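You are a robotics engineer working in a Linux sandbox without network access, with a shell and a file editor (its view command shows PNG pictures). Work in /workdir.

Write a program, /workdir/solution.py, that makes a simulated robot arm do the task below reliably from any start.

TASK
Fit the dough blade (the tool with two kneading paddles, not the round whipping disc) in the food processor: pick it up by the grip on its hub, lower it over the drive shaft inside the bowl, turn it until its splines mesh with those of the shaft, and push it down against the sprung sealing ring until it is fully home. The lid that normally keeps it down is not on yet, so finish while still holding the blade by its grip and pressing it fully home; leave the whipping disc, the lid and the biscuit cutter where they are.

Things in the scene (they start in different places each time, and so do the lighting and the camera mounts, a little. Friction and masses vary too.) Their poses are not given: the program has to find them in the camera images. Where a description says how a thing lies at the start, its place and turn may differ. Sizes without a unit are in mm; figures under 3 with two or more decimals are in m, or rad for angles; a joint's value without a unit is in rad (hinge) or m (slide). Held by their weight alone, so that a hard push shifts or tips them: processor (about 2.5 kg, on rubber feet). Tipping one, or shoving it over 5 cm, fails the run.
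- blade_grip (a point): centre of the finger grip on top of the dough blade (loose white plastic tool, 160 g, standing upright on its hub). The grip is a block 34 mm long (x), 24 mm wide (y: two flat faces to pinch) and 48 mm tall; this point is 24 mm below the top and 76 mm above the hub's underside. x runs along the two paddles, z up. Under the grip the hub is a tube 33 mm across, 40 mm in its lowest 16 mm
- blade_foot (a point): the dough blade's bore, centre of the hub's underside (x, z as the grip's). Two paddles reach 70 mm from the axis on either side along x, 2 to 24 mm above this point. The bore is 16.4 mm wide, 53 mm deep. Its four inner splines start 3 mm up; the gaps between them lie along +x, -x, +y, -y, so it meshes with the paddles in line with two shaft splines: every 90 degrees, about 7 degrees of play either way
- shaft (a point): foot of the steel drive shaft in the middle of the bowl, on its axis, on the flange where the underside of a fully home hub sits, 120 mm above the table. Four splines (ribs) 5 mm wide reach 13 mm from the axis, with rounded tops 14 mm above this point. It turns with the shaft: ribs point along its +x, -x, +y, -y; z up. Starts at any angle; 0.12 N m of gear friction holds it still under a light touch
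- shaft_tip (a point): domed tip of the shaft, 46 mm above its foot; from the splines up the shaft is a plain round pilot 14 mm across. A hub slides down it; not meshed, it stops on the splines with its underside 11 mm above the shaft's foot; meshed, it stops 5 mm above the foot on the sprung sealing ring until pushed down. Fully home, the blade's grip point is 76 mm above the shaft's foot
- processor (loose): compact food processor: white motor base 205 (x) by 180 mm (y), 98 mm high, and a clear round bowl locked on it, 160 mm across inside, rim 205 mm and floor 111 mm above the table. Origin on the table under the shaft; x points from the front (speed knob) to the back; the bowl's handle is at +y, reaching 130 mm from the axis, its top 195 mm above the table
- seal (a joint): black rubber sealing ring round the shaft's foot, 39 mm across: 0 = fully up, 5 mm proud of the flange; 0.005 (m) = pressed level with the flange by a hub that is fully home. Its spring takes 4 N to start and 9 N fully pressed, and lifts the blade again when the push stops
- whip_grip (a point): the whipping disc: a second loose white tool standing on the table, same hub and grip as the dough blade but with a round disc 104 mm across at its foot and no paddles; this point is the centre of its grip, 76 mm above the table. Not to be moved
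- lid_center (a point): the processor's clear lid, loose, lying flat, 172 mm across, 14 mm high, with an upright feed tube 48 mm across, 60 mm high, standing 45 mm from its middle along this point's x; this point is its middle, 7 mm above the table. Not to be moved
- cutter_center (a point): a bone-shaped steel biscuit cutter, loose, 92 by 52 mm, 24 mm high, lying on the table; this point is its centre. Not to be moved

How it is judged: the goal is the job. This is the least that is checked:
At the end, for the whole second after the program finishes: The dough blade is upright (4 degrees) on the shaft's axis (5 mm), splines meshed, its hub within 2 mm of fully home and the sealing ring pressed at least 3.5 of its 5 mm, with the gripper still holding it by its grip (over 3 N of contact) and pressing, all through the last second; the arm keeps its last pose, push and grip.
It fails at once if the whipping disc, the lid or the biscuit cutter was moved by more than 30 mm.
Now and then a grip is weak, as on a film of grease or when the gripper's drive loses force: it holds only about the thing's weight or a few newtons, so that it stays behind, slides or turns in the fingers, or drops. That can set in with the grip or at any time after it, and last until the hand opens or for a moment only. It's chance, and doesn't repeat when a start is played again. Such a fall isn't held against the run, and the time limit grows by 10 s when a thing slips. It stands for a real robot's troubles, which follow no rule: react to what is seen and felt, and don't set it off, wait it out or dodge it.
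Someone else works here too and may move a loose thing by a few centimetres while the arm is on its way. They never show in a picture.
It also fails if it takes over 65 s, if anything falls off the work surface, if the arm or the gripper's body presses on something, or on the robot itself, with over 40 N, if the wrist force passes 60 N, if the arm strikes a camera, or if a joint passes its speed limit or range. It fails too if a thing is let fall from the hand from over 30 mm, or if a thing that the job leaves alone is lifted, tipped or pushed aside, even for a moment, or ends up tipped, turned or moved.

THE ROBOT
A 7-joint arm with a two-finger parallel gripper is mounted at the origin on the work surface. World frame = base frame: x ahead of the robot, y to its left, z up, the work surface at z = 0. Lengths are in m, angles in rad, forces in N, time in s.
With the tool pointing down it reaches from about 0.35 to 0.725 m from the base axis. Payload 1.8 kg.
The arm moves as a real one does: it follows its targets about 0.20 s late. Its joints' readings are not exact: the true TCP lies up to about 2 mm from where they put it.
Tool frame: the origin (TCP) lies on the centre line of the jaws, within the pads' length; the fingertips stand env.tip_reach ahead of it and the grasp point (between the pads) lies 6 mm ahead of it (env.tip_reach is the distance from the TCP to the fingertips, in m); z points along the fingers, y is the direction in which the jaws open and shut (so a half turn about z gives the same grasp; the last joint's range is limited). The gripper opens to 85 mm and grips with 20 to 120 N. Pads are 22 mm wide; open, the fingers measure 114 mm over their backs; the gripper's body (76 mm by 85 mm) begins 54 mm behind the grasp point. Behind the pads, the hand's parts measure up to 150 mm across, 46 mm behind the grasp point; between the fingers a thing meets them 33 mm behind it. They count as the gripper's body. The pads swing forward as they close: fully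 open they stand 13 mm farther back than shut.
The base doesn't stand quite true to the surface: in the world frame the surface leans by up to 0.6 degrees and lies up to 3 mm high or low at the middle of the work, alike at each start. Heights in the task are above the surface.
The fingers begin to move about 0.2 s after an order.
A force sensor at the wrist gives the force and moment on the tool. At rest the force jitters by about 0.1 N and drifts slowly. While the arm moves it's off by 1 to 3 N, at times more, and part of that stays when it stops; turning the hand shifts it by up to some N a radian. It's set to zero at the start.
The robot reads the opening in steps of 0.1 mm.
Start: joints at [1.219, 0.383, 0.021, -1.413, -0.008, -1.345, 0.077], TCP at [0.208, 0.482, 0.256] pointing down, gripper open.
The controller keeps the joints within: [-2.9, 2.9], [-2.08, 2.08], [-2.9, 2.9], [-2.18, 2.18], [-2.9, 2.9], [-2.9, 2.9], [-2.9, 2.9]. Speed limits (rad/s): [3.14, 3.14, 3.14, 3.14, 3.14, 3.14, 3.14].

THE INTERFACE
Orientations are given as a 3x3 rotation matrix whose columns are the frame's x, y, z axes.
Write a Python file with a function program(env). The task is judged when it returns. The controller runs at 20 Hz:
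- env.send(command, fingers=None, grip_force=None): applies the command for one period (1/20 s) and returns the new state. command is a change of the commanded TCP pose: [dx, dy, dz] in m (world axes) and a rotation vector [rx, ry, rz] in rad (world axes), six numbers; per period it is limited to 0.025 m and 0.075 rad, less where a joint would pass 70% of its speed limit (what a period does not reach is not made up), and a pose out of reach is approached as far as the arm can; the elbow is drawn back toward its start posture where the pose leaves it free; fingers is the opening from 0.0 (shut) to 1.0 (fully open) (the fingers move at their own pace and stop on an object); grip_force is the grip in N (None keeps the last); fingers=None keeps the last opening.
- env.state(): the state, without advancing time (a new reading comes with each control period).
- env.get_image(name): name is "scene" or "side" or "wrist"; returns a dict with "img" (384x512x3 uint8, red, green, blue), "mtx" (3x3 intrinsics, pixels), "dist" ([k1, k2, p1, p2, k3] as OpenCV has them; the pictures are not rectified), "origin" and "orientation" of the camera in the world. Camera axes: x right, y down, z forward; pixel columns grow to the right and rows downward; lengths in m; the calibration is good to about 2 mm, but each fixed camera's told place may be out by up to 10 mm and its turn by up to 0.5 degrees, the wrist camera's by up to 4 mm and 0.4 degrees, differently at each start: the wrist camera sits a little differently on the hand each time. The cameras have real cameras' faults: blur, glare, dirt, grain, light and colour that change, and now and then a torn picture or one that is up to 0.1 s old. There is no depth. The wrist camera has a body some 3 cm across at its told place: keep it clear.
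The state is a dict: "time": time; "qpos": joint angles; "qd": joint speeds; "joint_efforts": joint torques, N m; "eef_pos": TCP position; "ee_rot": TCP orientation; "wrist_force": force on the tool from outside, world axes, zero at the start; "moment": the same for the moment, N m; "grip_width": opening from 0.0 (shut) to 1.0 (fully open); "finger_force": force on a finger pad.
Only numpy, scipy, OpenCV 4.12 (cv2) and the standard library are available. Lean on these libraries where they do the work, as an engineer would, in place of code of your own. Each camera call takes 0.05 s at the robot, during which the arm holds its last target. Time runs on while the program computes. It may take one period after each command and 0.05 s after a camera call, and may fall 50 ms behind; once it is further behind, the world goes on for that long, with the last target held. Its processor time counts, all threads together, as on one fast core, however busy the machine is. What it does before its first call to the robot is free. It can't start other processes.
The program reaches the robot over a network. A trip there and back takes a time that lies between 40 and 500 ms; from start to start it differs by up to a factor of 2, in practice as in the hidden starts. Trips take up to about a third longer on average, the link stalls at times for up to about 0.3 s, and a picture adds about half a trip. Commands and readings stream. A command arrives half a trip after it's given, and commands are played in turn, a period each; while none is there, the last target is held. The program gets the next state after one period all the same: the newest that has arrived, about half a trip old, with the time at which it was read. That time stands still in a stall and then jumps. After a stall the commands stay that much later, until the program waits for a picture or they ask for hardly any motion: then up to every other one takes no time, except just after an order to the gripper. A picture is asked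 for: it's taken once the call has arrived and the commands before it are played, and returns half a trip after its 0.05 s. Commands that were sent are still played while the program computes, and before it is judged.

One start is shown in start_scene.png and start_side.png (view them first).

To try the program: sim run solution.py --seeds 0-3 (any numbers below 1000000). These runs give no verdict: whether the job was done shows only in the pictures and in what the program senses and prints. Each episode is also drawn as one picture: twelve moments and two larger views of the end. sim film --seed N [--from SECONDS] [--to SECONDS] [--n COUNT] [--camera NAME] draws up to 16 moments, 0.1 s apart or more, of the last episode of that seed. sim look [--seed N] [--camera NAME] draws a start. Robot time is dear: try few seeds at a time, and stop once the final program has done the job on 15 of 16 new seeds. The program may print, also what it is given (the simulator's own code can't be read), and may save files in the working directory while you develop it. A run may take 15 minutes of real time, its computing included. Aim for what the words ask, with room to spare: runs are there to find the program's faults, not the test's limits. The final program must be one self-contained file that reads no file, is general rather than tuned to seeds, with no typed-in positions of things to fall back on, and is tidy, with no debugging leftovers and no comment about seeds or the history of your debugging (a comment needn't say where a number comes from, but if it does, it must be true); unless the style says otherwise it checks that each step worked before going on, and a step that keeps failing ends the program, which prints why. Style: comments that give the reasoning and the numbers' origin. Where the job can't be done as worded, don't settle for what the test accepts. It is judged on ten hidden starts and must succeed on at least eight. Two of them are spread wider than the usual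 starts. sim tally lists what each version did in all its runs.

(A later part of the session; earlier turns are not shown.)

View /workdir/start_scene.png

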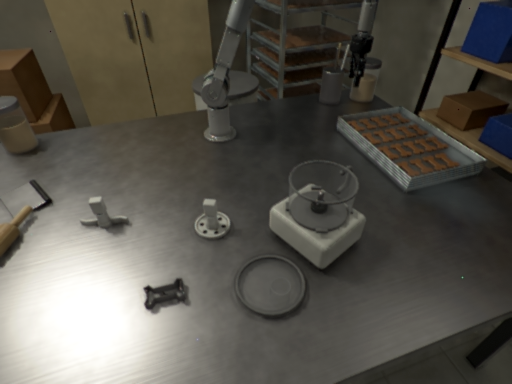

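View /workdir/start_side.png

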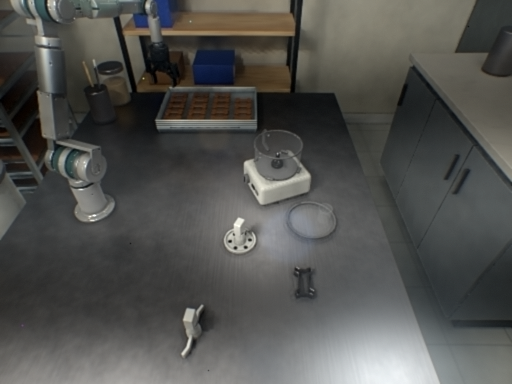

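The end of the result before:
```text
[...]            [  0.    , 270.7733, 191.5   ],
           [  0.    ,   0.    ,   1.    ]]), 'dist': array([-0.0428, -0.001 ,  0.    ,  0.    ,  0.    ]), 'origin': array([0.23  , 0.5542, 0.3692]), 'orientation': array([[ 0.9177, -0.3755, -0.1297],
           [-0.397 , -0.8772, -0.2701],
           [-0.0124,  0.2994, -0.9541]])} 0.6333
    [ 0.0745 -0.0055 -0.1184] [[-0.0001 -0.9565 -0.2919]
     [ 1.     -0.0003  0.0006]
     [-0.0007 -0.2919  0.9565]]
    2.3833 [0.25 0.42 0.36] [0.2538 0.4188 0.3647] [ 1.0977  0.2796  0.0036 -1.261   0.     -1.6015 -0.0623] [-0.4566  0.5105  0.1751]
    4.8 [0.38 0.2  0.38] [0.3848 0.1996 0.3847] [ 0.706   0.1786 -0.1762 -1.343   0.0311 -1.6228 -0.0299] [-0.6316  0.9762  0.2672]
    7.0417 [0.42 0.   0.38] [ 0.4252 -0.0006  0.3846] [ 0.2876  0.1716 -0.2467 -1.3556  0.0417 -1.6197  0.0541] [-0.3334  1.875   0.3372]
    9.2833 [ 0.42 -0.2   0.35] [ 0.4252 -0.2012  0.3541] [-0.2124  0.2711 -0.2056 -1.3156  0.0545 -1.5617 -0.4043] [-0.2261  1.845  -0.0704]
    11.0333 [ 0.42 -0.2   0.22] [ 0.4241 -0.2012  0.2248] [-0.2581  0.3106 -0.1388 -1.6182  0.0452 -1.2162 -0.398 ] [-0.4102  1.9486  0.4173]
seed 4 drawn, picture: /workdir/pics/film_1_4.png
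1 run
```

```bash
cd /workdir; python3 -c "
import cv2,numpy as np,pickle
o,l=pickle.load(open('data/ex1.pkl','rb'))
im=[x[1]['img'][...,::-1] for x in o]
im=[im[0]]+im[3:]
cv2.imwrite('m.png',np.vstack([np.hstack(im[:3]),np.hstack(im[3:6])]))
np.set_printoptions(precision=4,suppress=True)
for n,i,s in o[2:]:
  R=s['ee_rot'];print(R.T@(i['origin']-s['eef_pos']),(R.T@i['orientation']).ravel())
for s in l[:45]:print(s['time'],s['eef_pos'],s['wrist_force'])
"
```

View /workdir/m.png

```text
[ 0.0745 -0.0055 -0.1184] [-0.0001 -0.9565 -0.2919  1.     -0.0003  0.0006 -0.0007 -0.2919  0.9565]
[ 0.0744 -0.0054 -0.1182] [-0.0009 -0.9564 -0.2921  1.     -0.0009 -0.0002 -0.0001 -0.2921  0.9564]
[ 0.0741 -0.0057 -0.1185] [ 0.     -0.9565 -0.2917  1.      0.0001 -0.0003  0.0003 -0.2917  0.9565]
[ 0.0743 -0.0057 -0.1179] [-0.0001 -0.9561 -0.293   1.     -0.0001 -0.0001  0.0001 -0.293   0.9561]
[ 0.074  -0.0059 -0.1186] [ 0.0003 -0.9565 -0.2916  1.      0.0004 -0.0002  0.0003 -0.2916  0.9565]
[ 0.0744 -0.0057 -0.1189] [-0.0001 -0.9567 -0.2912  1.     -0.0002  0.0003 -0.0004 -0.2912  0.9567]
0.6917 [0.2037 0.4834 0.2514] [-0.5753  0.5736  0.2559]
0.7417 [0.2041 0.4832 0.2514] [-0.1161  0.47    0.2605]
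0.7917 [0.204  0.4833 0.2514] [-0.0802  0.5031  0.3704]
0.8417 [0.2037 0.4834 0.2514] [-0.2737  0.5624  0.1742]
0.8917 [0.2038 0.4832 0.2514] [-0.2068  0.928   0.2044]
0.9417 [0.2041 0.4824 0.2516] [-0.0044  1.0278 -0.403 ]
0.9917 [0.2043 0.4811 0.2528] [-0.9521  0.2205 -0.6264]
1.0417 [0.2056 0.4797 0.2558] [-0.5091  0.7548 -0.4088]
1.0917 [0.2072 0.478  0.26  ] [-0.0786  0.9843  0.4133]
1.1333 [0.2085 0.4764 0.2643] [-0.4564  1.0603 -0.1327]
1.1917 [0.211  0.4734 0.2712] [-0.7047  0.8537 -0.1475]
1.2417 [0.2135 0.4702 0.2777] [-0.6428  0.631   0.028 ]
1.2917 [0.218  0.4659 0.2849] [-0.1231  1.0795 -0.1577]
1.3417 [0.2222 0.4614 0.2923] [0.252  0.4605 0.2308]
1.3917 [0.2262 0.4567 0.2999] [-0.3035  0.9868 -0.9534]
1.4417 [0.2307 0.4518 0.3076] [ 0.5515  0.5508 -0.2856]
1.4833 [0.2343 0.4476 0.3141] [-0.1626  0.457  -1.1881]
1.5417 [0.239  0.442  0.3232] [ 0.2188 -0.1983 -0.0074]
1.5917 [0.2414 0.438  0.3305] [-0.5047  0.1184  0.1934]
1.6417 [0.2441 0.4341 0.3374] [-0.6391  0.273   0.5051]
1.6917 [0.2471 0.4302 0.3438] [-0.6767  0.0467  0.4253]
1.7417 [0.2497 0.4267 0.3495] [-0.0211  0.0163  0.1143]
1.7917 [0.2514 0.4241 0.3542] [0.3554 0.3692 0.4079]
1.8417 [0.2523 0.4221 0.3578] [0.1125 0.3068 0.6325]
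1.8917 [0.253  0.4207 0.3603] [-0.0308  0.3058  0.4564]
1.9417 [0.2535 0.4199 0.3619] [-0.418   0.1524  0.5299]
1.9833 [0.2537 0.4194 0.3628] [-0.1674  0.4983  0.4991]
2.0417 [0.254  0.4189 0.3635] [-0.2458  0.2661  0.2436]
2.0833 [0.2541 0.4187 0.3639] [-0.1995  0.6018  0.233 ]
2.1417 [0.2543 0.4185 0.3643] [-0.5025  0.8009  0.1109]
2.4333 [0.2539 0.4188 0.3648] [-0.368   0.51    0.2719]
2.4833 [0.2539 0.4188 0.3648] [-0.6453  0.4267  0.1206]
2.5333 [0.2539 0.4188 0.3648] [-0.4034  0.5383  0.2618]
2.5833 [0.2539 0.4188 0.3649] [-0.4005  0.704   0.1917]
2.6333 [0.2539 0.4187 0.365 ] [-0.52    0.7097  0.1233]
2.6833 [0.2542 0.4184 0.3653] [-0.7598  0.7798  0.296 ]
2.7333 [0.2549 0.4178 0.3661] [-0.5092  0.8227  0.1755]
2.7833 [0.2561 0.4167 0.3671] [-0.1495  2.032   0.3515]
2.8333 [0.2572 0.4137 0.3676] [0.0585 0.8618 0.5201]
2.8833 [0.2578 0.4101 0.3676] [-2.0117  2.0585  0.3927]
2.9333 [0.2619 0.4041 0.3677] [-1.2772  1.9904  0.4811]
2.9833 [0.2676 0.3964 0.3683] [-0.4324  1.3163 -0.0352]
3.0333 [0.2724 0.3887 0.3688] [-0.7829  0.9163 -0.2086]
3.0833 [0.2773 0.3805 0.3693] [-0.6641  0.9852 -0.4308]
3.1333 [0.2825 0.3718 0.37  ] [-0.6871  1.7777  0.8508]
```

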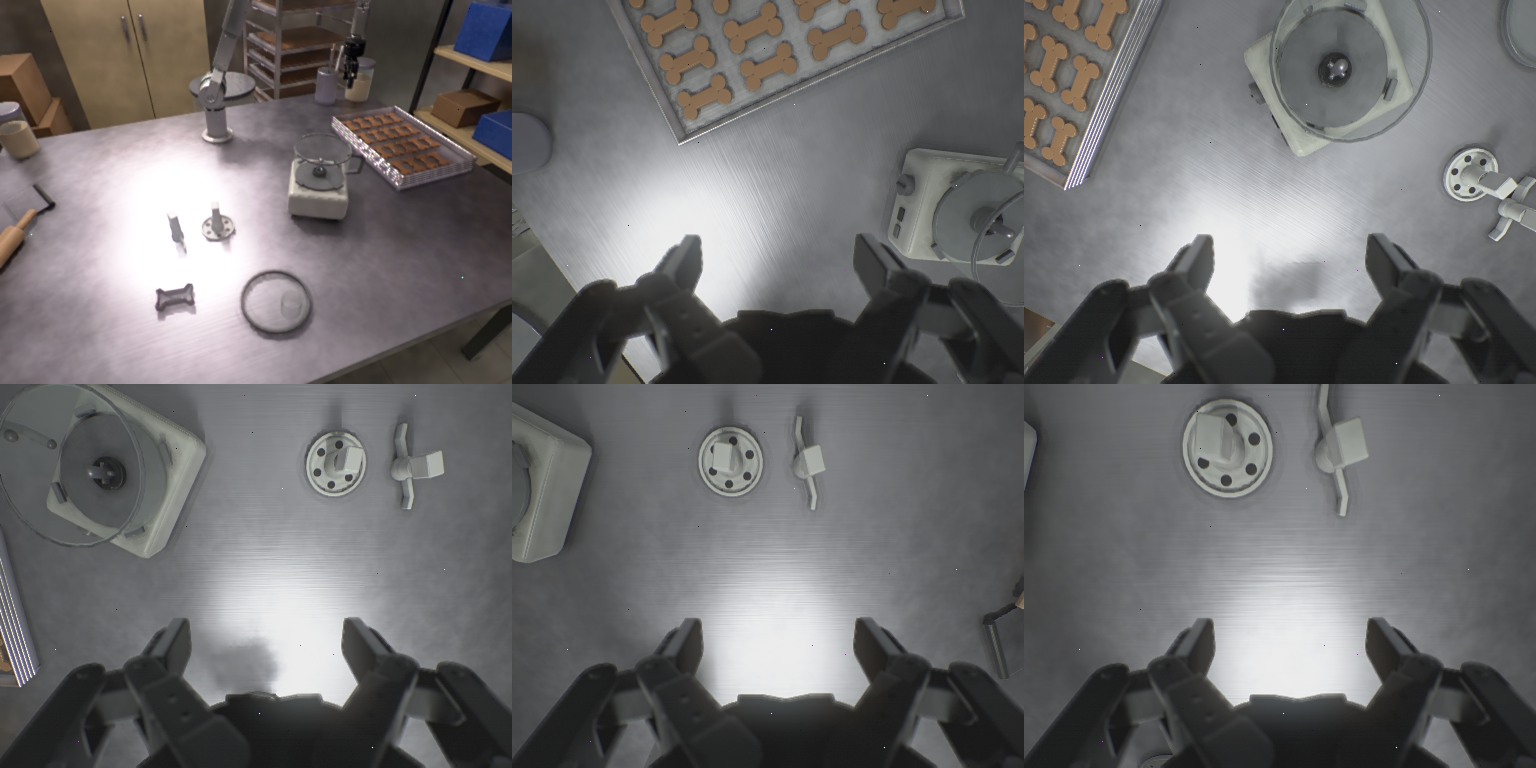

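```bash
cd /workdir; cat > u.py <<'E'
import cv2,numpy as np,pickle
np.set_printoptions(precision=4,suppress=True,linewidth=160)
def ray(im,uv):
    n=cv2.undistortPoints(np.array([[uv]],float),im['mtx'],im['dist'])[0,0]
    d=im['orientation']@np.r_[n,1];return im['origin'],d/np.linalg.norm(d)
def onz(im,uv,z):
    o,d=ray(im,uv);return o+d*(z-o[2])/d[2]
def proj(im,P):
    P=np.asarray(P,float).reshape(-1,3)
    return cv2.projectPoints((P-im['origin'])@im['orientation'],np.zeros(3),np.zeros(3),im['mtx'],im['dist'])[0][:,0]
def ortho(im,c,z,half,res,yaw=0):
    g=np.arange(-half,half,res)+res/2;X,Y=np.meshgrid(g,-g)
    X,Y=X*np.cos(yaw)-Y*np.sin(yaw),X*np.sin(yaw)+Y*np.cos(yaw)
    uv=proj(im,np.c_[X.ravel()+c[0],Y.ravel()+c[1],np.full(X.size,z)]).reshape(*X.shape,2).astype('f4')
    return cv2.remap(im['img'][...,::-1].copy(),uv[...,0],uv[...,1],cv2.INTER_CUBIC)
def grid(ims,n):
    ims=list(ims)
    while len(ims)%n: ims.append(np.zeros_like(ims[0]))
    return np.vstack([np.hstack(ims[i:i+n]) for i in range(0,len(ims),n)])
E
python3 -c "
from u import *
o,l=pickle.load(open('data/ex1.pkl','rb'))
I=[x[1] for x in o]
print(onz(I[4],(1336-1024,70),.125),onz(I[5],(107,472-384),.125))
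print(onz(I[5],(435,463-384),.1),onz(I[6],(815-512,460-384),.1),onz(I[7],(1352-1024,440-384),.1))
print(onz(I[7],(1342-1024,513-384),.02),onz(I[6],(813-512,508-384),.02),onz(I[6],(799-512,418-384),.02))
c=onz(I[6],(815-512,460-384),.1);c2=onz(I[4],(1336-1024,70),.125)
cv2.imwrite('m.png',grid([ortho(I[k],c,.02,.12,.0005) for k in (5,6,7)]+[ortho(I[k],c2,.12,.12,.0005) for k in (3,4,5)],3))
"
```

View /workdir/m.png

```text
[0.5257 0.2078 0.125 ] [0.5292 0.2046 0.125 ]
[ 0.5407 -0.2534  0.1   ] [ 0.5398 -0.2576  0.1   ] [ 0.5409 -0.2573  0.1   ]
[ 0.476  -0.2703  0.02  ] [ 0.4753 -0.2705  0.02  ] [ 0.6081 -0.2442  0.02  ]
```

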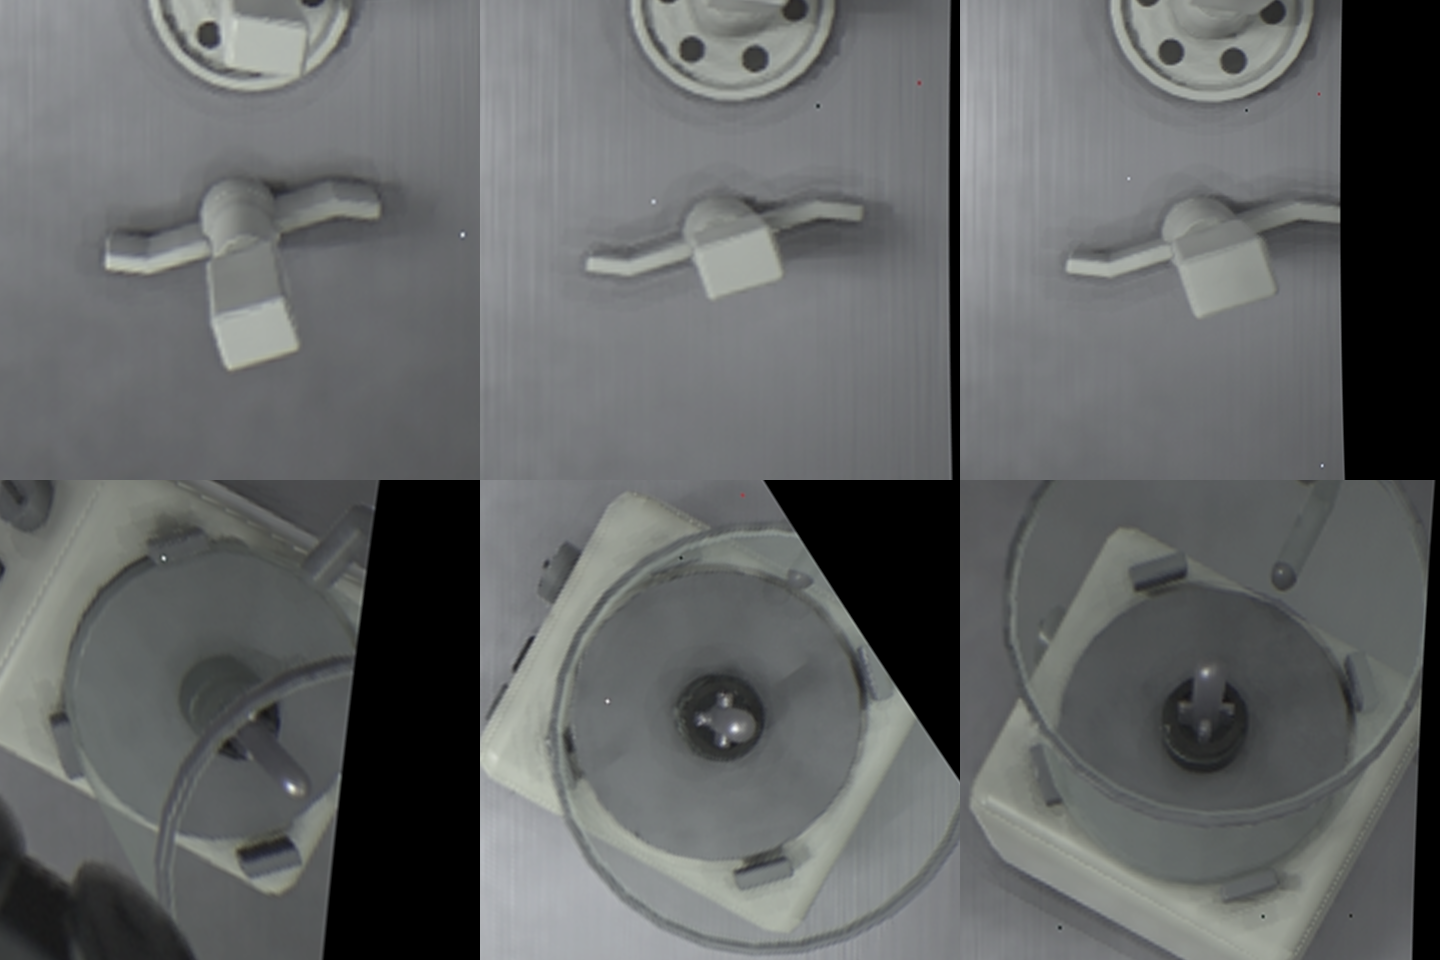

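```bash
cd /workdir; cat > ex2.py <<'E'
import numpy as np, pickle, time
from scipy.spatial.transform import Rotation as Rot
def Rt(a): return np.array([[np.cos(a),np.sin(a),0],[np.sin(a),-np.cos(a),0],[0,0,-1.]])
def program(env):
    np.set_printoptions(precision=4,suppress=True)
    s=env.state();out=[];log=[]
    cp=np.array(s['eef_pos']);cR=np.array(s['ee_rot'])
    def send(c,**k):
        nonlocal cp
        s=env.send(c,**k);s=dict(s);s['cp']=cp.copy();log.append(s);return s
    def go(p,a,n,look=True,w=10):
        nonlocal cp,cR
        R=Rt(a)
        d=(np.array(p)-cp);r=Rot.from_matrix(R@cR.T).as_rotvec()
        u=np.linspace(0,1,n+1);u=u*u*(3-2*u)
        for k in np.diff(u): cp=cp+d*k;send(np.r_[d*k,r*k])
        cR=R
        for i in range(w): send(np.zeros(6))
        if look:
            im=env.get_image('wrist');s=env.state();out.append(('wrist',im,s));print(s['time'],cp,s['eef_pos']-cp,Rot.from_matrix(s['ee_rot']@cR.T).as_rotvec(),s['wrist_force'],s['finger_force'],s['grip_width'])
    S=np.array([.528,.206]);B=np.array([.541,-.2575]);yb=np.radians(17)
    go([.45,.25,.33],.4,35,w=16)
    s=env.state();cp=np.array(s['eef_pos']);cR=np.array(s['ee_rot'])
    go([*S,.26],0,25)
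    go([S[0]-.07,S[1],.26],0,15)
    go([*S,.26],1.57,40)
    go([*S,.26],-1.57,70)
    go([*B,.27],yb,50)
    go([B[0]-.06,B[1]+.04,.17],yb,25)
    go([*B,.16],yb+1.57,40)
    go([*B,.16],yb,40)
    go([*B,.083],yb,25)
    for i in range(25): send(np.zeros(6),fingers=0,grip_force=60)
    go([*B,.083],yb,1)
    go([*B,.11],yb,15)
    go([*B,.31],yb,30)
    go([S[0]-.05,S[1],.31],0,50)
    go([*S,.31],0,15)
    go([*S,.26],0,20)
    f0=np.mean([l['wrist_force'] for l in log[-5:]],0)
    for i in range(200):
        cp=cp+[0,0,-.0004];s=send(np.array([0,0,-.0004,0,0,0]))
        if np.linalg.norm(s['wrist_force']-f0)>14:break
    go(cp,0,1,w=20)
    pickle.dump((out,log),open('data/ex2.pkl','wb'))
E
sim run ex2.py --seeds 4;python3 -c "
from u import *
o,l=pickle.load(open('data/ex2.pkl','rb'))
cv2.imwrite('m.png',grid([x[1]['img'][...,::-1] for x in o[1:]],4))
for s in l[-150::2]:print('%.2f'%s['time'],s['cp']*1e3,(s['eef_pos']-s['cp'])*1e3,s['wrist_force'],s['moment'],'%.1f'%s['finger_force'])
"
```

View /workdir/m.png

```text
seed 4: ran (49.4 s)
  peaks (forces smoothed over 0.04 s; joint_speed as a share of its limit): {'wrist_N': 24.09, 'joint_speed': 0.5}
  printed:
    2.7333 [0.45 0.25 0.33] [ 0.0042 -0.0002  0.0055] [-0.0063 -0.0132  0.0016] [-0.7293  1.4511  0.5316] 0.0 1.0006440281030444
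    4.9 [0.528 0.206 0.26 ] [ 0.0004  0.0001 -0.0013] [ 0.0002  0.0014 -0.0001] [-0.0979  1.8554  0.138 ] 0.0 1.0006440281030444
    6.4 [0.458 0.206 0.26 ] [-0.0008 -0.0009 -0.0007] [ 0.0008  0.0024 -0.0014] [-0.4049  1.7516  0.4421] 0.0 1.0006440281030444
    9.1417 [0.528 0.206 0.26 ] [-0.0008 -0.0009 -0.0007] [-0.0017 -0.0004  0.0005] [ 0.0825 -0.3039  0.3304] 0.0 1.0006440281030444
    13.3833 [0.528 0.206 0.26 ] [-0.0007 -0.0007 -0.0006] [ 0.0019 -0.0001 -0.0013] [1.1474 2.5338 0.365 ] 0.0 1.0006440281030444
    16.625 [ 0.541  -0.2575  0.27  ] [-0.0007 -0.0002 -0.0007] [0.0001 0.0014 0.0021] [-0.3778  1.4298  0.2714] 0.0 1.0006440281030444
    18.6083 [ 0.481  -0.2175  0.17  ] [-0.0009 -0.0008 -0.0005] [-0.0008  0.0015 -0.0007] [-0.4733  1.2983  0.3185] 0.0 1.0006440281030444
    21.3583 [ 0.541  -0.2575  0.16  ] [-0.0003  0.0008 -0.0007] [-0.0015 -0.0007  0.0024] [0.0198 0.0377 0.2258] 0.0 1.0006440281030444
    24.1 [ 0.541  -0.2575  0.16  ] [ 0.0003 -0.0003 -0.0013] [-0.0006  0.0025  0.0001] [-0.4126  1.4062  0.3394] 0.0 1.0006440281030444
    26.0833 [ 0.541  -0.2575  0.083 ] [-0.001  -0.0007 -0.0011] [-0.0003  0.0025 -0.0002] [-0.4658  1.6424  0.5852] 0.0 1.0006440281030444
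    28.125 [ 0.541  -0.2575  0.083 ] [-0.001  -0.0007 -0.0006] [-0.0005  0.0019 -0.0003] [-0.5861  1.6062 -1.3356] 61.31388187408447 0.2734777517564403
    29.6167 [ 0.541  -0.2575  0.11  ] [-0.0009 -0.0007 -0.0007] [-0.0005  0.0018 -0.0003] [-0.8057  1.5716 -1.7571] 61.30858898162842 0.2734777517564403
    31.875 [ 0.541  -0.2575  0.31  ] [-0.0009 -0.0007 -0.0009] [-0.0003  0.0021 -0.0002] [-0.6271  1.1157 -1.4171] 61.30913257598877 0.2734777517564403
    35.1167 [0.478 0.206 0.31 ] [ 0.0004 -0.0037 -0.0005] [-0.0029  0.0002 -0.0054] [ 0.1291  1.4394 -1.3909] 61.289860010147095 0.2734777517564403
    36.6167 [0.528 0.206 0.31 ] [-0.0009 -0.0005 -0.0006] [0.0005 0.0018 0.0003] [-0.6192  1.9297 -1.3845] 61.27314805984497 0.2734777517564403
    38.55 [0.528 0.206 0.26 ] [-0.001  -0.0007 -0.0006] [-0.0001  0.0019 -0.0002] [-0.272   1.7286 -1.2741] 61.268534660339355 0.2734777517564403
    48.0417 [0.528  0.206  0.1944] [-0.0018  0.0007  0.0058] [ 0.0052 -0.0004 -0.0016] [-10.262    3.8444  21.6074] 64.25843596458435 0.2734777517564403
seed 4 drawn, picture: /workdir/pics/film_2_4.png
1 run
40.35 [528.  206.  245.6] [-0.9428 -0.7126  1.9148] [-0.4101  1.773  -1.4172] [ 0.0658  0.037  -0.0168] 61.3
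40.45 [528.  206.  244.8] [-0.9581 -0.6994  2.1436] [-0.3932  1.8974 -1.3829] [ 0.068   0.0346 -0.0138] 61.3
40.55 [528. 206. 244.] [-0.9212 -0.7294  2.475 ] [-0.4823  1.7537 -1.3781] [ 0.0613  0.042  -0.0174] 61.3
40.65 [528.  206.  243.2] [-0.9349 -0.7157  2.616 ] [-0.2701  1.8608 -1.3607] [ 0.0764  0.0358 -0.01  ] 61.3
40.74 [528.  206.  242.4] [-0.9414 -0.7062  2.733 ] [-0.4894  1.6486 -1.4662] [ 0.0675  0.0335 -0.0181] 61.3
40.85 [528.  206.  241.6] [-0.9389 -0.7161  2.6895] [-0.3377  1.6619 -1.3838] [ 0.0584  0.0356 -0.0141] 61.3
40.94 [528.  206.  240.8] [-0.9433 -0.7112  2.7642] [-0.2197  1.8149 -1.3029] [ 0.0761  0.0368 -0.0129] 61.3
41.05 [528. 206. 240.] [-0.942  -0.7111  2.7026] [-0.3479  1.9164 -1.3378] [ 0.0751  0.0314 -0.0076] 61.3
41.15 [528.  206.  239.2] [-0.9409 -0.7118  2.7041] [-0.5495  1.9232 -1.5142] [ 0.0695  0.0412 -0.0083] 61.3
41.25 [528.  206.  238.4] [-1.0789 -0.4416  2.7362] [-0.4098  1.8934 -1.0326] [ 0.1019  0.0763 -0.0103] 61.3
41.35 [528.  206.  237.6] [-1.3132 -0.0066  2.7342] [-0.4778  1.7926 -0.8369] [ 0.153   0.1032 -0.0135] 61.3
41.45 [528.  206.  236.8] [-1.7778  0.282   2.7064] [-0.5991  2.0821 -1.1024] [ 0.1561  0.1162 -0.0169] 61.3
41.55 [528. 206. 236.] [-2.2094  0.6427  2.6465] [-0.5466  2.0267 -1.2283] [ 0.119   0.0947 -0.0193] 61.3
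41.65 [528.  206.  235.2] [-2.2029  1.1077  2.6173] [-0.5329  2.1385 -1.1975] [ 0.1242  0.0776 -0.0042] 61.3
41.75 [528.  206.  234.4] [-2.1397  1.354   2.6165] [-0.8137  2.0529 -1.1583] [ 0.1373  0.1015 -0.0053] 61.3
41.85 [528.  206.  233.6] [-2.1619  1.4466  2.6296] [-0.604   2.1519 -1.2732] [ 0.1386  0.0992 -0.0142] 61.3
41.95 [528.  206.  232.8] [-2.1631  1.3585  2.6003] [-0.6355  2.1713 -1.1722] [ 0.174   0.1356 -0.0138] 61.3
42.05 [528. 206. 232.] [-2.3004  1.0328  2.5573] [-1.224   2.2881 -1.2033] [ 0.2051  0.1976 -0.0162] 61.3
42.15 [528.  206.  231.2] [-2.1679  1.0234  2.5124] [-1.3486  2.5214 -1.2113] [ 0.2638  0.2516 -0.007 ] 61.3
42.25 [528.  206.  230.4] [-2.075   1.0214  2.4989] [-1.3264  2.7776 -0.942 ] [ 0.326   0.3017 -0.0057] 61.3
42.34 [528.  206.  229.6] [-2.0129  1.0246  2.5601] [-1.7105  3.0017 -0.8983] [ 0.3601  0.351  -0.0078] 61.3
42.45 [528.  206.  228.8] [-1.9578  1.0067  2.4886] [-1.8102  3.3345 -0.9552] [ 0.4225  0.4038 -0.0142] 61.3
42.55 [528. 206. 228.] [-1.9238  0.9752  2.4831] [-2.0886  3.4976 -0.9129] [ 0.4772  0.4622 -0.0087] 61.4
42.65 [528.  206.  227.2] [-1.8993  0.9323  2.4738] [-2.1519  3.5492 -0.8362] [ 0.5332  0.5096 -0.0131] 61.4
42.75 [528.  206.  226.4] [-1.8782  0.8849  2.4681] [-2.4446  3.8983 -0.7128] [ 0.5942  0.5698 -0.0128] 61.4
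42.85 [528.  206.  225.6] [-1.8606  0.8433  2.4511] [-2.4186  3.9886 -0.6253] [ 0.6181  0.5962 -0.0129] 61.4
42.95 [528.  206.  224.8] [-1.8402  0.7987  2.4399] [-2.8153  4.1317 -0.689 ] [ 0.6354  0.6276 -0.0112] 61.4
43.05 [528. 206. 224.] [-1.827   0.7619  2.4252] [-2.6633  4.4949 -0.7238] [ 0.6644  0.638  -0.0084] 61.4
43.15 [528.  206.  223.2] [-1.8156  0.7185  2.4112] [-2.8884  4.3079 -0.658 ] [ 0.676   0.6601 -0.0204] 61.4
43.25 [528.  206.  222.4] [-1.8147  0.7291  2.4162] [-2.9654  4.2655 -0.9604] [ 0.6872  0.6668 -0.0088] 61.4
43.35 [528.  206.  221.6] [-1.8043  0.7693  2.4292] [-3.0826  4.3532 -0.8507] [ 0.6762  0.6598 -0.0161] 61.4
43.44 [528.  206.  220.8] [-1.7959  0.8052  2.5066] [-2.999   4.3068 -0.7142] [ 0.6786  0.6583 -0.0081] 61.4
43.55 [528. 206. 220.] [-1.7867  0.8373  2.4513] [-2.8055  4.3495 -0.7648] [ 0.6774  0.6626 -0.0126] 61.4
43.65 [528.  206.  219.2] [-1.7816  0.8551  2.4604] [-3.051   4.3137 -0.6272] [ 0.6858  0.6527 -0.0135] 61.4
43.75 [528.  206.  218.4] [-1.7795  0.8623  2.4644] [-2.7648  4.4165 -0.6747] [ 0.6772  0.6582 -0.0167] 61.4
43.84 [528.  206.  217.6] [-1.7782  0.8621  2.5346] [-2.8738  4.2708 -0.7238] [ 0.6787  0.6619 -0.0127] 61.4
43.95 [528.  206.  216.8] [-1.777   0.8632  2.4715] [-2.7387  4.4905 -0.7072] [ 0.6812  0.6487 -0.009 ] 61.4
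44.05 [528. 206. 216.] [-1.7757  0.8557  2.4693] [-2.8545  4.6805 -0.7868] [ 0.6911  0.6587 -0.0252] 61.4
44.15 [528.  206.  215.2] [-1.777   0.8541  2.4702] [-2.7642  4.4761 -0.9142] [ 0.69    0.6602 -0.0122] 61.4
44.24 [528.  206.  214.4] [-1.7759  0.8503  2.5393] [-3.0667  4.5981 -0.9571] [ 0.6866  0.6633 -0.0137] 61.4
44.35 [528.  206.  213.6] [-1.7751  0.8436  2.4682] [-3.1168  4.5935 -0.7396] [ 0.7056  0.6739 -0.0038] 61.4
44.45 [528.  206.  212.8] [-1.7721  0.8387  2.4724] [-3.1553  4.5795 -0.7408] [ 0.6994  0.6653 -0.0072] 61.4
44.55 [528. 206. 212.] [-1.7718  0.8348  2.4734] [-3.0356  4.5575 -0.5941] [ 0.7055  0.6679 -0.005 ] 61.4
44.65 [528.  206.  211.2] [-1.7693  0.8329  2.4742] [-2.9408  4.4769 -0.5283] [ 0.6983  0.6874 -0.0159] 61.4
44.75 [528.  206.  210.4] [-1.7675  0.8287  2.4746] [-3.178   4.6762 -0.5152] [ 0.7044  0.6791 -0.0131] 61.4
44.85 [528.  206.  209.6] [-1.7664  0.8245  2.473 ] [-3.3749  4.7061 -0.714 ] [ 0.7025  0.6829 -0.0067] 61.4
44.95 [528.  206.  208.8] [-1.7615  0.8169  2.473 ] [-3.3339  4.8166 -0.7944] [ 0.7101  0.6872 -0.012 ] 61.4
45.05 [528. 206. 208.] [-1.762   0.8138  2.4726] [-3.3974  4.6874 -0.5186] [ 0.7026  0.6785 -0.0177] 61.4
45.15 [528.  206.  207.2] [-1.759   0.8096  2.4748] [-3.3124  4.6559 -0.7403] [ 0.7079  0.6915 -0.0132] 61.4
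45.24 [528.  206.  206.4] [-1.7636  0.7994  2.5413] [-3.3433  4.4975 -0.5291] [ 0.6989  0.6949 -0.0116] 61.4
45.35 [528.  206.  205.6] [-1.7838  0.7707  2.4657] [-3.482   4.3583 -0.6318] [ 0.6939  0.708  -0.0078] 61.4
45.45 [528.  206.  204.8] [-1.7963  0.7486  2.456 ] [-3.3227  4.514  -0.5596] [ 0.6871  0.7117 -0.0089] 61.4
45.55 [528. 206. 204.] [-1.8003  0.7394  2.4549] [-3.3081  4.3077 -0.6293] [ 0.6808  0.7187 -0.0155] 61.4
45.65 [528.  206.  203.2] [-1.7976  0.7373  2.455 ] [-3.4476  4.5478 -0.636 ] [ 0.6867  0.7224 -0.0123] 61.4
45.74 [528.  206.  202.4] [-1.7879  0.7373  3.0463] [-4.1289  4.322   2.3293] [ 0.6474  0.9036 -0.0136] 61.5
45.85 [528.  206.  201.6] [-1.7938  0.7348  3.6122] [-4.7504  4.1337  3.6978] [ 0.6103  1.0243 -0.0185] 61.7
45.95 [528.  206.  200.8] [-1.7952  0.7312  3.8243] [-4.8978  4.4018  4.0634] [ 0.6063  1.0551 -0.0156] 61.8
46.05 [528. 206. 200.] [-1.792   0.7308  4.0188] [-5.2064  4.3547  4.9501] [ 0.5958  1.0992 -0.0186] 61.9
46.15 [528.  206.  199.2] [-1.7877  0.7266  4.2139] [-5.3273  4.1073  5.2753] [ 0.6011  1.1453 -0.0202] 62.0
46.25 [528.  206.  198.4] [-1.7862  0.7266  4.4077] [-5.5871  4.1785  5.8798] [ 0.5918  1.194  -0.0174] 62.1
46.35 [528.  206.  197.6] [-1.781   0.7228  4.6038] [-5.6738  4.3204  6.5614] [ 0.5868  1.2442 -0.0288] 62.1
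46.45 [528.  206.  196.8] [-1.7783  0.7207  4.8015] [-5.7755  4.3133  6.9713] [ 0.5754  1.2807 -0.017 ] 62.2
46.55 [528. 206. 196.] [-1.7731  0.7201  4.9975] [-5.9959  4.2932  7.7458] [ 0.5592  1.3231 -0.021 ] 62.3
46.65 [528.  206.  195.2] [-1.773   0.7173  5.1949] [-6.1117  4.3435  8.8239] [ 0.5677  1.3727 -0.0218] 62.6
46.75 [528.  206.  194.4] [-1.7734  0.7222  5.9591] [-6.9726  4.2984 11.5455] [ 0.5169  1.5887 -0.0414] 62.9
46.85 [528.  206.  194.4] [-1.7778  0.7296  5.921 ] [-7.8069  4.2021 14.1749] [ 0.4705  1.7663 -0.0413] 63.3
46.95 [528.  206.  194.4] [-1.7783  0.7341  5.8845] [-8.8151  4.2448 16.5294] [ 0.4397  1.9542 -0.0422] 63.6
47.05 [528.  206.  194.4] [-1.781   0.7385  5.8492] [-9.3556  4.0245 19.0761] [ 0.403   2.1437 -0.0518] 63.9
47.15 [528.  206.  194.4] [-1.7804  0.7432  5.8299] [-9.9125  3.9723 20.7162] [ 0.3738  2.2753 -0.0619] 64.1
47.25 [528.  206.  194.4] [-1.7804  0.7438  5.8206] [-10.1248   3.9047  21.1811] [ 0.3621  2.3306 -0.0536] 64.2
47.35 [528.  206.  194.4] [-1.7805  0.7452  5.8166] [-10.1718   3.9042  21.5683] [ 0.3549  2.3538 -0.0438] 64.3
47.45 [528.  206.  194.4] [-1.783   0.7444  5.8142] [-10.1684   3.824   21.5874] [ 0.3444  2.3594 -0.0523] 64.3
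47.54 [528.  206.  194.4] [-1.7826  0.7455  5.8154] [-10.1733   3.7959  21.6297] [ 0.356   2.3658 -0.0494] 64.3
47.65 [528.  206.  194.4] [-1.7821  0.7432  5.8146] [-10.2448   3.908   21.6667] [ 0.3576  2.3567 -0.0538] 64.3
47.75 [528.  206.  194.4] [-1.7837  0.7436  5.8159] [-10.2107   3.7992  21.7383] [ 0.3431  2.3606 -0.0621] 64.3
```

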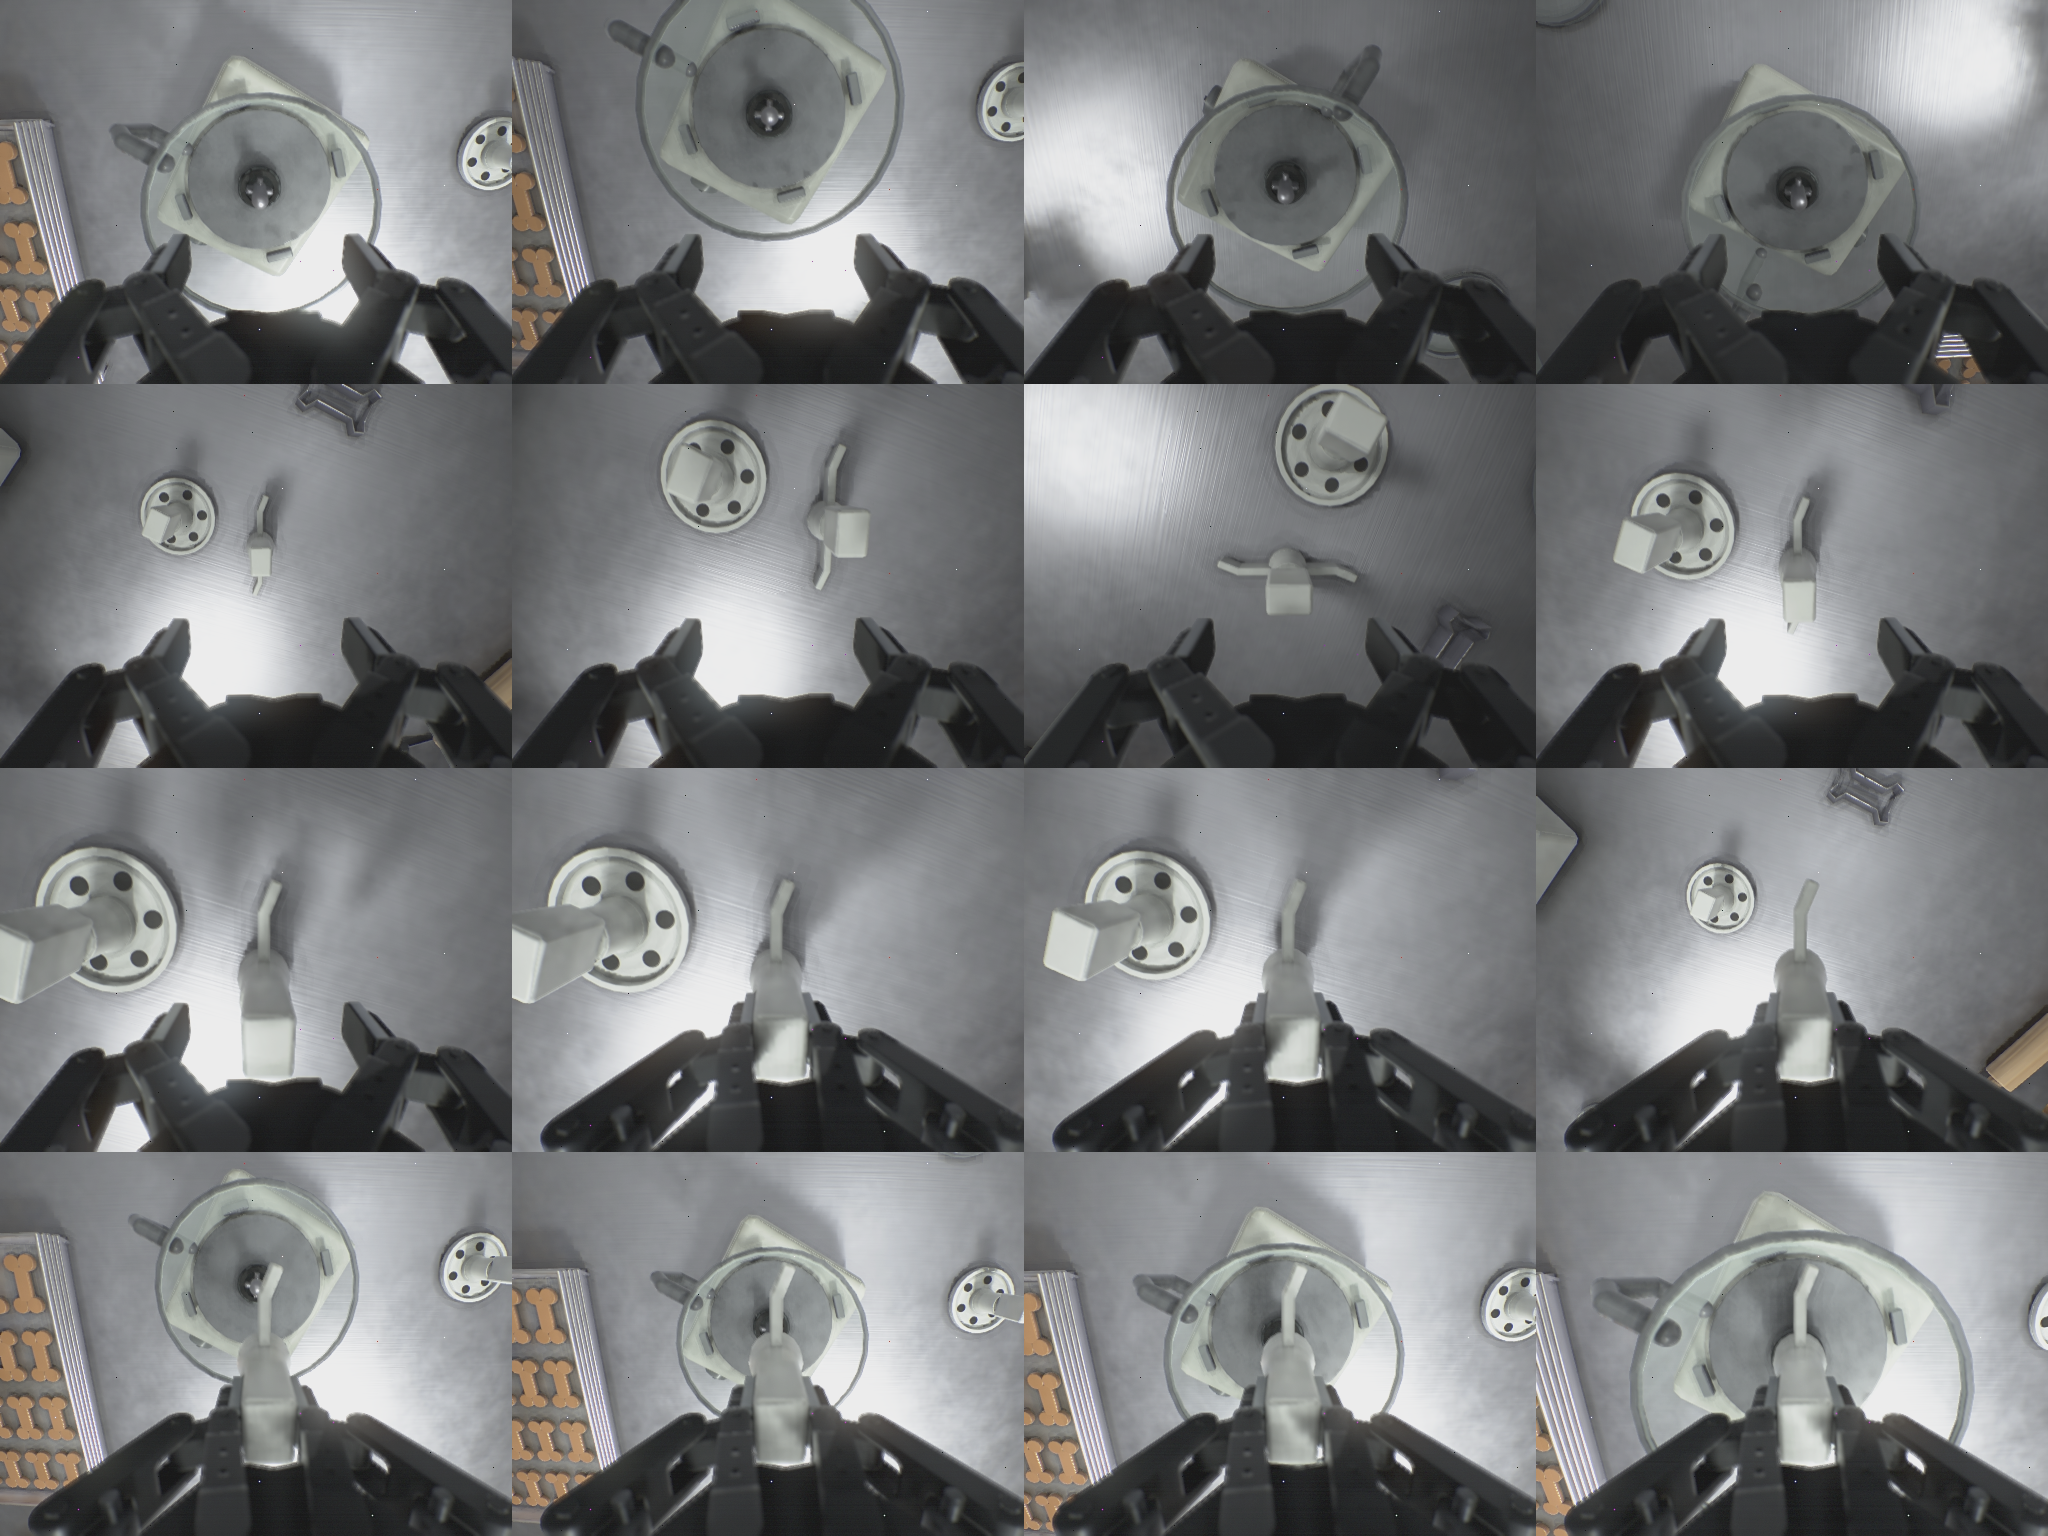

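```bash
cd /workdir; python3 -c "
from u import *
o,l=pickle.load(open('data/ex2.pkl','rb'))
I=[x[1] for x in o]
def crop(k,u,v,h=80):
    return cv2.resize(I[k]['img'][v-h:v+h,u-h:u+h,::-1],(640,640),interpolation=cv2.INTER_CUBIC)
cv2.imwrite('m.png',grid([crop(6,325,130),crop(7,265,180),crop(8,265,180),crop(12,265,215,110),crop(1,258,185,40),crop(2,257,115,40)],3))
S=[.528,.206]
cv2.imwrite('m2.png',grid([ortho(I[k],S,z,.1,.0004) for k,z in [(1,.11),(2,.11),(3,.11),(1,.203),(2,.203),(13,.203)]],3))
"
```

View /workdir/m.png

View /workdir/m2.png

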